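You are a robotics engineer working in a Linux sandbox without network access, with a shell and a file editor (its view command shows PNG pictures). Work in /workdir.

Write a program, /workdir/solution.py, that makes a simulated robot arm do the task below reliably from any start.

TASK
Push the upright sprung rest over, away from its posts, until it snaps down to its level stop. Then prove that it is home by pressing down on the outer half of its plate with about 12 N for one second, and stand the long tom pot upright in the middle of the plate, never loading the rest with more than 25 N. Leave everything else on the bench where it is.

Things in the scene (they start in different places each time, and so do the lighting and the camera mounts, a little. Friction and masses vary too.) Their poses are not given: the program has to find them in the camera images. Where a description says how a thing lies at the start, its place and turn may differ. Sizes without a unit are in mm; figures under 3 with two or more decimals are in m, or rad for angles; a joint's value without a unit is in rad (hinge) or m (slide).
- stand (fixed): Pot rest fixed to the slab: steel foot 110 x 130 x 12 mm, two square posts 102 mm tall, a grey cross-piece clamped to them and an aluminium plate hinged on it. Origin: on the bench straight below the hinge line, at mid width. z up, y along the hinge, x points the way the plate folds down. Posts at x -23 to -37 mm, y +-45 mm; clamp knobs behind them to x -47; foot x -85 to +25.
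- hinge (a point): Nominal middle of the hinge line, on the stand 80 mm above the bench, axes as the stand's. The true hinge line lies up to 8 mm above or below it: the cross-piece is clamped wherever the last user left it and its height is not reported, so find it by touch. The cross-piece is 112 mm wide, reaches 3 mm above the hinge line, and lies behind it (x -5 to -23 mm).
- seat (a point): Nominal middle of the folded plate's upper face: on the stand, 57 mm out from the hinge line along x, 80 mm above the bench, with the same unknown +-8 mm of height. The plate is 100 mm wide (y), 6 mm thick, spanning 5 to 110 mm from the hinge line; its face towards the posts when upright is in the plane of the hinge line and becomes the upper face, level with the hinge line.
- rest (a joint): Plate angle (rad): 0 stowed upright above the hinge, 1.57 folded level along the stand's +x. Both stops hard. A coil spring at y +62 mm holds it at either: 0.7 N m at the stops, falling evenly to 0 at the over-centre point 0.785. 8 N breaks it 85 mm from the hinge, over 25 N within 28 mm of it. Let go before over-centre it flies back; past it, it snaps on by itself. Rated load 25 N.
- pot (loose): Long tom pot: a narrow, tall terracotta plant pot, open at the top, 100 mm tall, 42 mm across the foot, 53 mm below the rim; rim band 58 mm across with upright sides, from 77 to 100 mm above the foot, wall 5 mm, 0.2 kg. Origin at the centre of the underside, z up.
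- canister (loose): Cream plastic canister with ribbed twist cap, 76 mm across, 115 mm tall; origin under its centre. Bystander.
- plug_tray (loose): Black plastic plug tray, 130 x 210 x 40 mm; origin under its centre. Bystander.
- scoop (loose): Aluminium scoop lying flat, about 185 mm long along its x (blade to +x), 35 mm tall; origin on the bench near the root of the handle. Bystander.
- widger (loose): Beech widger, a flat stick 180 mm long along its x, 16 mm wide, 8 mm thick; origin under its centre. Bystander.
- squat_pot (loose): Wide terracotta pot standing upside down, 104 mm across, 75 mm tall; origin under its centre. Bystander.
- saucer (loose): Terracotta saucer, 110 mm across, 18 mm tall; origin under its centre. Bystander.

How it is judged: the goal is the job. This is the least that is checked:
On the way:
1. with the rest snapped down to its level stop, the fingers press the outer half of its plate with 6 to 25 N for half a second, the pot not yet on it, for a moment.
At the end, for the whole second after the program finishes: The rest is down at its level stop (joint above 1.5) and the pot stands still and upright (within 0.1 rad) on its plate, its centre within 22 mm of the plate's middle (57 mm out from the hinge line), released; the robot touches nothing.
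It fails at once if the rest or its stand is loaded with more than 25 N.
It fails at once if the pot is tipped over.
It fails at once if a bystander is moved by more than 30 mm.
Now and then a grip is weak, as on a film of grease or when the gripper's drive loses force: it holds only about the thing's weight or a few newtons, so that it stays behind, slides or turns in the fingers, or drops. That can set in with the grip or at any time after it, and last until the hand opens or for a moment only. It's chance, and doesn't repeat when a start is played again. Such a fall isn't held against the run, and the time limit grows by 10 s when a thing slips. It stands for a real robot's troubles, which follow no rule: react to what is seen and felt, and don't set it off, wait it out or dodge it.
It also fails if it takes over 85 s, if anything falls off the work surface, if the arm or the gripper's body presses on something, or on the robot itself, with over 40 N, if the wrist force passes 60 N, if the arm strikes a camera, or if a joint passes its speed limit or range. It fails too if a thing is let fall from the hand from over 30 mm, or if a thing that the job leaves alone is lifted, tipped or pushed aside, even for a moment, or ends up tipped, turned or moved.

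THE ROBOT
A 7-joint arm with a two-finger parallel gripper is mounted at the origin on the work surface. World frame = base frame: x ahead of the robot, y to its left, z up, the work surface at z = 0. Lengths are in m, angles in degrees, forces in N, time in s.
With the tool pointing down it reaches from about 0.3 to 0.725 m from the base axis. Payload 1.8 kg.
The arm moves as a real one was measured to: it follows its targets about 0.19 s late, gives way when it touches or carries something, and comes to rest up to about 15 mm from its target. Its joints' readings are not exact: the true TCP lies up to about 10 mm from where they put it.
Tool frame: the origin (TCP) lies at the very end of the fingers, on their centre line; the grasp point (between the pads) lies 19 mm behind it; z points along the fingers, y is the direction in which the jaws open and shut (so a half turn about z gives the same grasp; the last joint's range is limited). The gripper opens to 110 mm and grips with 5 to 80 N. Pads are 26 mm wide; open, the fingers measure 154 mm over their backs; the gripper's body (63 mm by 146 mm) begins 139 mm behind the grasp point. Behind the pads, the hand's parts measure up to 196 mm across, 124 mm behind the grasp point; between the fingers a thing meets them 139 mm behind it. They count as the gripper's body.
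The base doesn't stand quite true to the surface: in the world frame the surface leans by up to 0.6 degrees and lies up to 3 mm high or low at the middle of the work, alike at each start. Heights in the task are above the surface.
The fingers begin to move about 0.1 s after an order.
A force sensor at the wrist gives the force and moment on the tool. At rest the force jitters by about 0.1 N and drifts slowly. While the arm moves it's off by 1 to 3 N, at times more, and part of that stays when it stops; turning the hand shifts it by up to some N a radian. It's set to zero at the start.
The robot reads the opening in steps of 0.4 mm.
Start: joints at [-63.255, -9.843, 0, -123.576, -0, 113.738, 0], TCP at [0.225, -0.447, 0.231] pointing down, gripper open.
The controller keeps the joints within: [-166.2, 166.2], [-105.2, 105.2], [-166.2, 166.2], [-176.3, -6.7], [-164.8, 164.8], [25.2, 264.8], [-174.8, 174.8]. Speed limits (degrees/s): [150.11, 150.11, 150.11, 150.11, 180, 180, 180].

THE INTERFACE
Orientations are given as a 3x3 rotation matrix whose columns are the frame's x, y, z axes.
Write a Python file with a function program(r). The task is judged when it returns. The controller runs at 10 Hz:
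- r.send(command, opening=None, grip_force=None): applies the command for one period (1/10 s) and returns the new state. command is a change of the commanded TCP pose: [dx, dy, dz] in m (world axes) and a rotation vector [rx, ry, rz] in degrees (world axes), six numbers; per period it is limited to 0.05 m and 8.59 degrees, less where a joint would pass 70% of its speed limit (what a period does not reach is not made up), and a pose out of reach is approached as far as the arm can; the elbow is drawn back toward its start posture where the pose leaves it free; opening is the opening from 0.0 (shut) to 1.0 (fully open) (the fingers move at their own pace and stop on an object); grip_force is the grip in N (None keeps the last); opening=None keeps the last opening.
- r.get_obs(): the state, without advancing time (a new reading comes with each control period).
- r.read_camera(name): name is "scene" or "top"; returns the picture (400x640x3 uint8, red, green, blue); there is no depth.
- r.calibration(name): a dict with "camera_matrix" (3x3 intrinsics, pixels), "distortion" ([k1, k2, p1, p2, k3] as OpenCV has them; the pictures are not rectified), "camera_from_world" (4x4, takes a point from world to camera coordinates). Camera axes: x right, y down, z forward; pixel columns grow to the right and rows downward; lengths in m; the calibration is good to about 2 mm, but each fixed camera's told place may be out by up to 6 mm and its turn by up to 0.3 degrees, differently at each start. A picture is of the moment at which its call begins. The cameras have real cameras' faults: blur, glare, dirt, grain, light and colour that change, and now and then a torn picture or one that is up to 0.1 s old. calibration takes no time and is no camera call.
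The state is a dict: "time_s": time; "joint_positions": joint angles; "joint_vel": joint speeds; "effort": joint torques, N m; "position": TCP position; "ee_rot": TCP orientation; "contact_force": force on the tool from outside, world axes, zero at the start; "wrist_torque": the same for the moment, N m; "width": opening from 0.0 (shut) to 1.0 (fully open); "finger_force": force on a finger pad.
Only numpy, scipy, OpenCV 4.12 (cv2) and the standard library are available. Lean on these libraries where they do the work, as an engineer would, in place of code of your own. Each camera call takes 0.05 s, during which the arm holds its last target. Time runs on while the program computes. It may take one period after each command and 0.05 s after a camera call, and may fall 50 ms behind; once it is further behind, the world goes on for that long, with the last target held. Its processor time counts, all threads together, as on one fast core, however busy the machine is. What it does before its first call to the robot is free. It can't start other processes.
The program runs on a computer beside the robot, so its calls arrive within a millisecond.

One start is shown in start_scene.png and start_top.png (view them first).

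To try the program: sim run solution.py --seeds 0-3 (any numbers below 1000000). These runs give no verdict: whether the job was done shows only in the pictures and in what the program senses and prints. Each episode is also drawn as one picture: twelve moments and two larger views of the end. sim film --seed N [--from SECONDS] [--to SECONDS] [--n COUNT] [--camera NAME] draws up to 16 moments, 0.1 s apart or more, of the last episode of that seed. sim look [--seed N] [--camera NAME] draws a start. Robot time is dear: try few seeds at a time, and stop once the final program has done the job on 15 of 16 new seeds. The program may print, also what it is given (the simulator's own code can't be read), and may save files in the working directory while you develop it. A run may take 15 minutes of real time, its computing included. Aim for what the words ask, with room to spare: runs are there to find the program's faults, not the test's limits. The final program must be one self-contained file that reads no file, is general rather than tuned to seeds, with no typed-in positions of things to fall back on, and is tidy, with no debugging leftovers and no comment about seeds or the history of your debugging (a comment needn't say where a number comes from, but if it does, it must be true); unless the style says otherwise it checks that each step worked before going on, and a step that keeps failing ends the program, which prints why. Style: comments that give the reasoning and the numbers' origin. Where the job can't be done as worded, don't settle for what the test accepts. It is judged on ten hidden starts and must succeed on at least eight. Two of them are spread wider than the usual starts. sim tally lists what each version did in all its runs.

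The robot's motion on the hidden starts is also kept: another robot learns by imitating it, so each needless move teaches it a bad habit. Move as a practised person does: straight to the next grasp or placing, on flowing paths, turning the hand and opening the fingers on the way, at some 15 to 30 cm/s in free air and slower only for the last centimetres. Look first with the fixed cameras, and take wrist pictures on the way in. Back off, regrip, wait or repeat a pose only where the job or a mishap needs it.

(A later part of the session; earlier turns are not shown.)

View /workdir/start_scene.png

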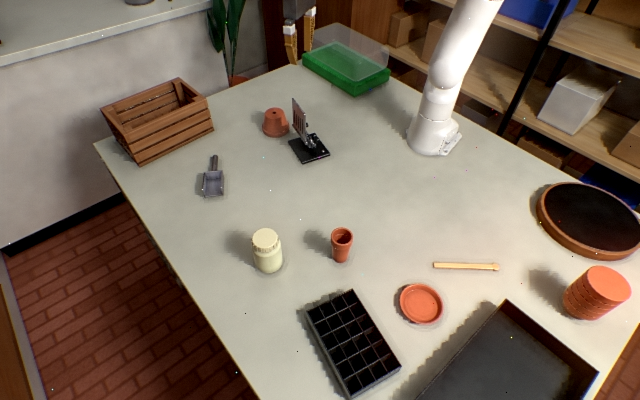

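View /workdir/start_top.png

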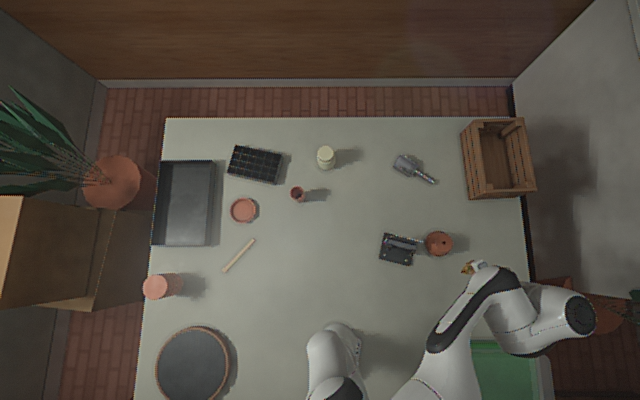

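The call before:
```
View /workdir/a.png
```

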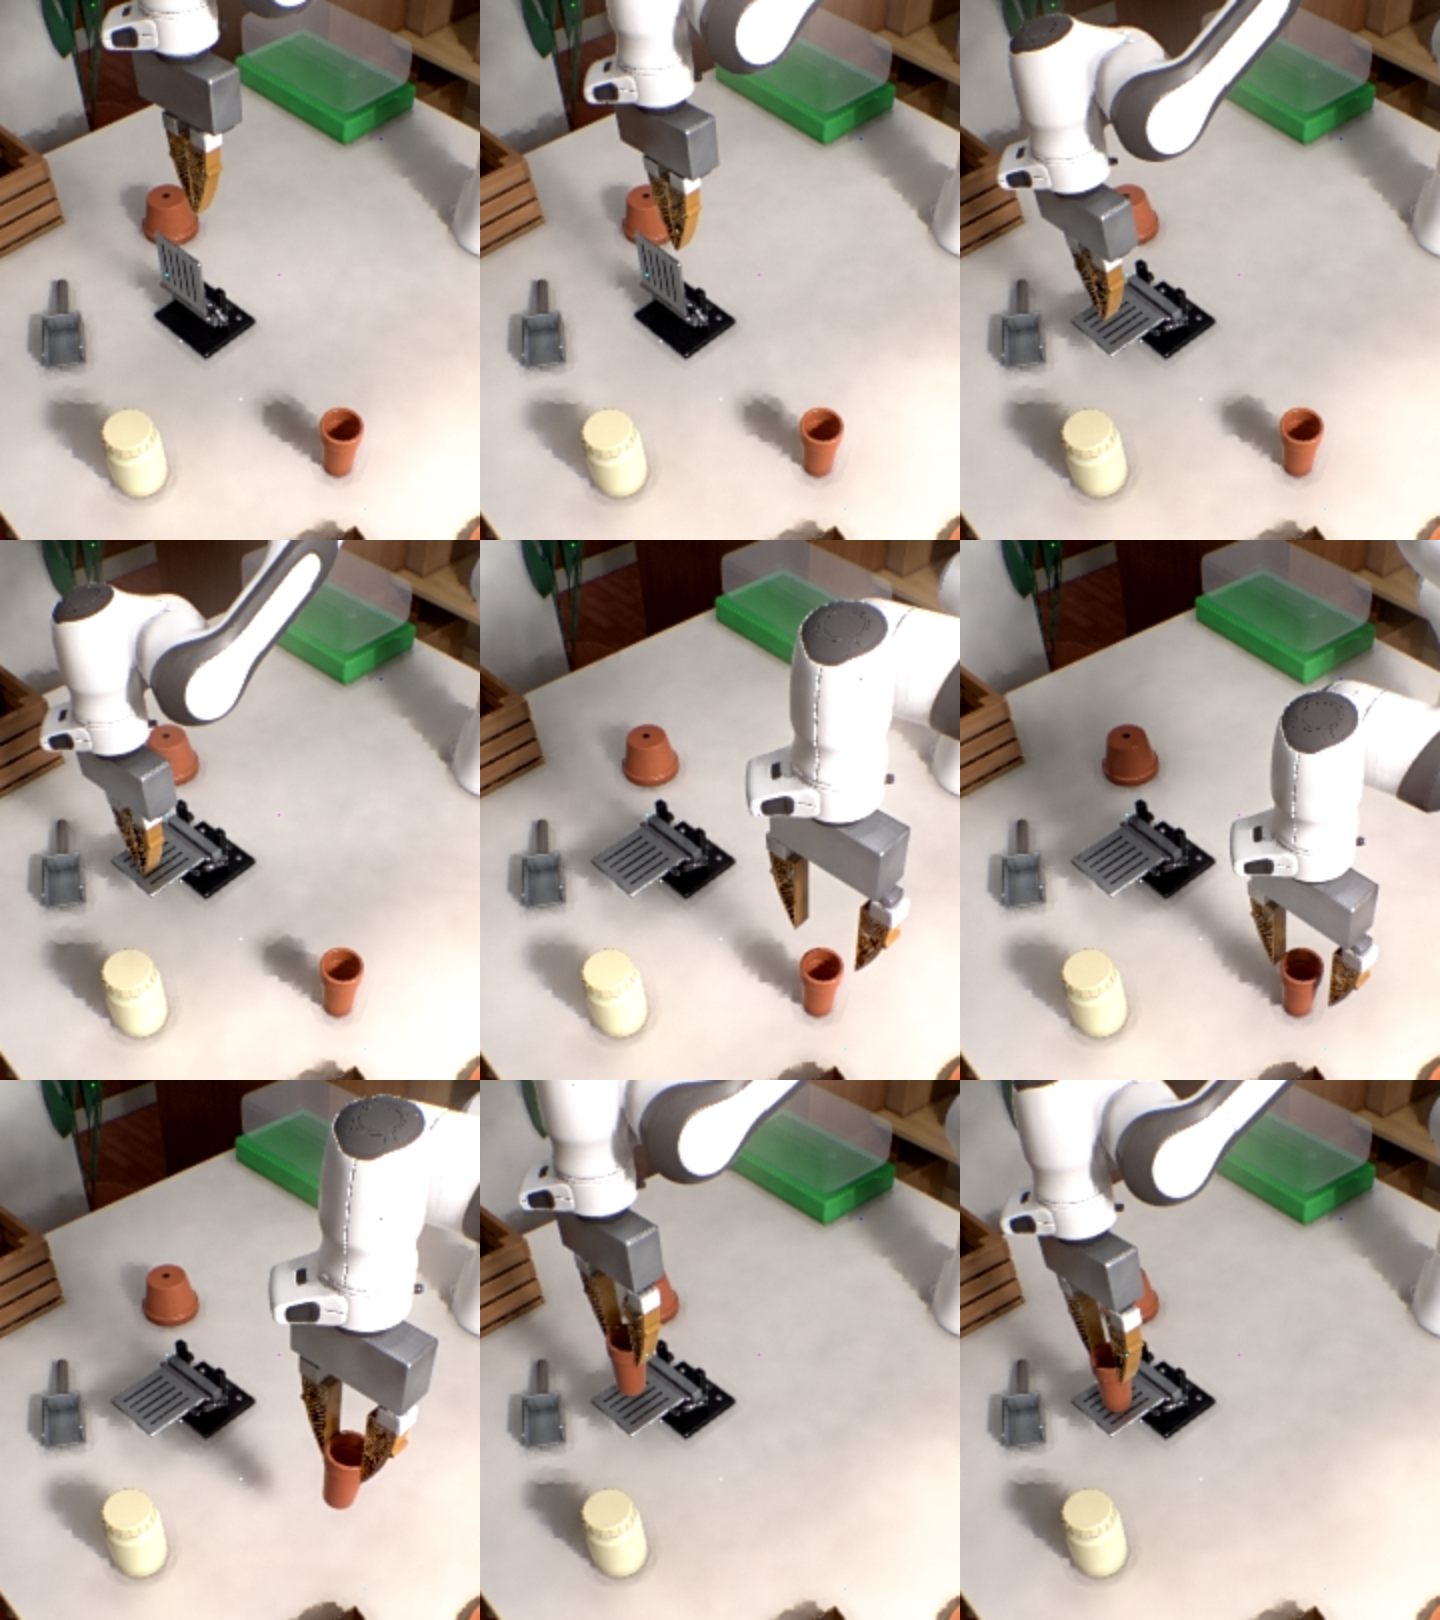

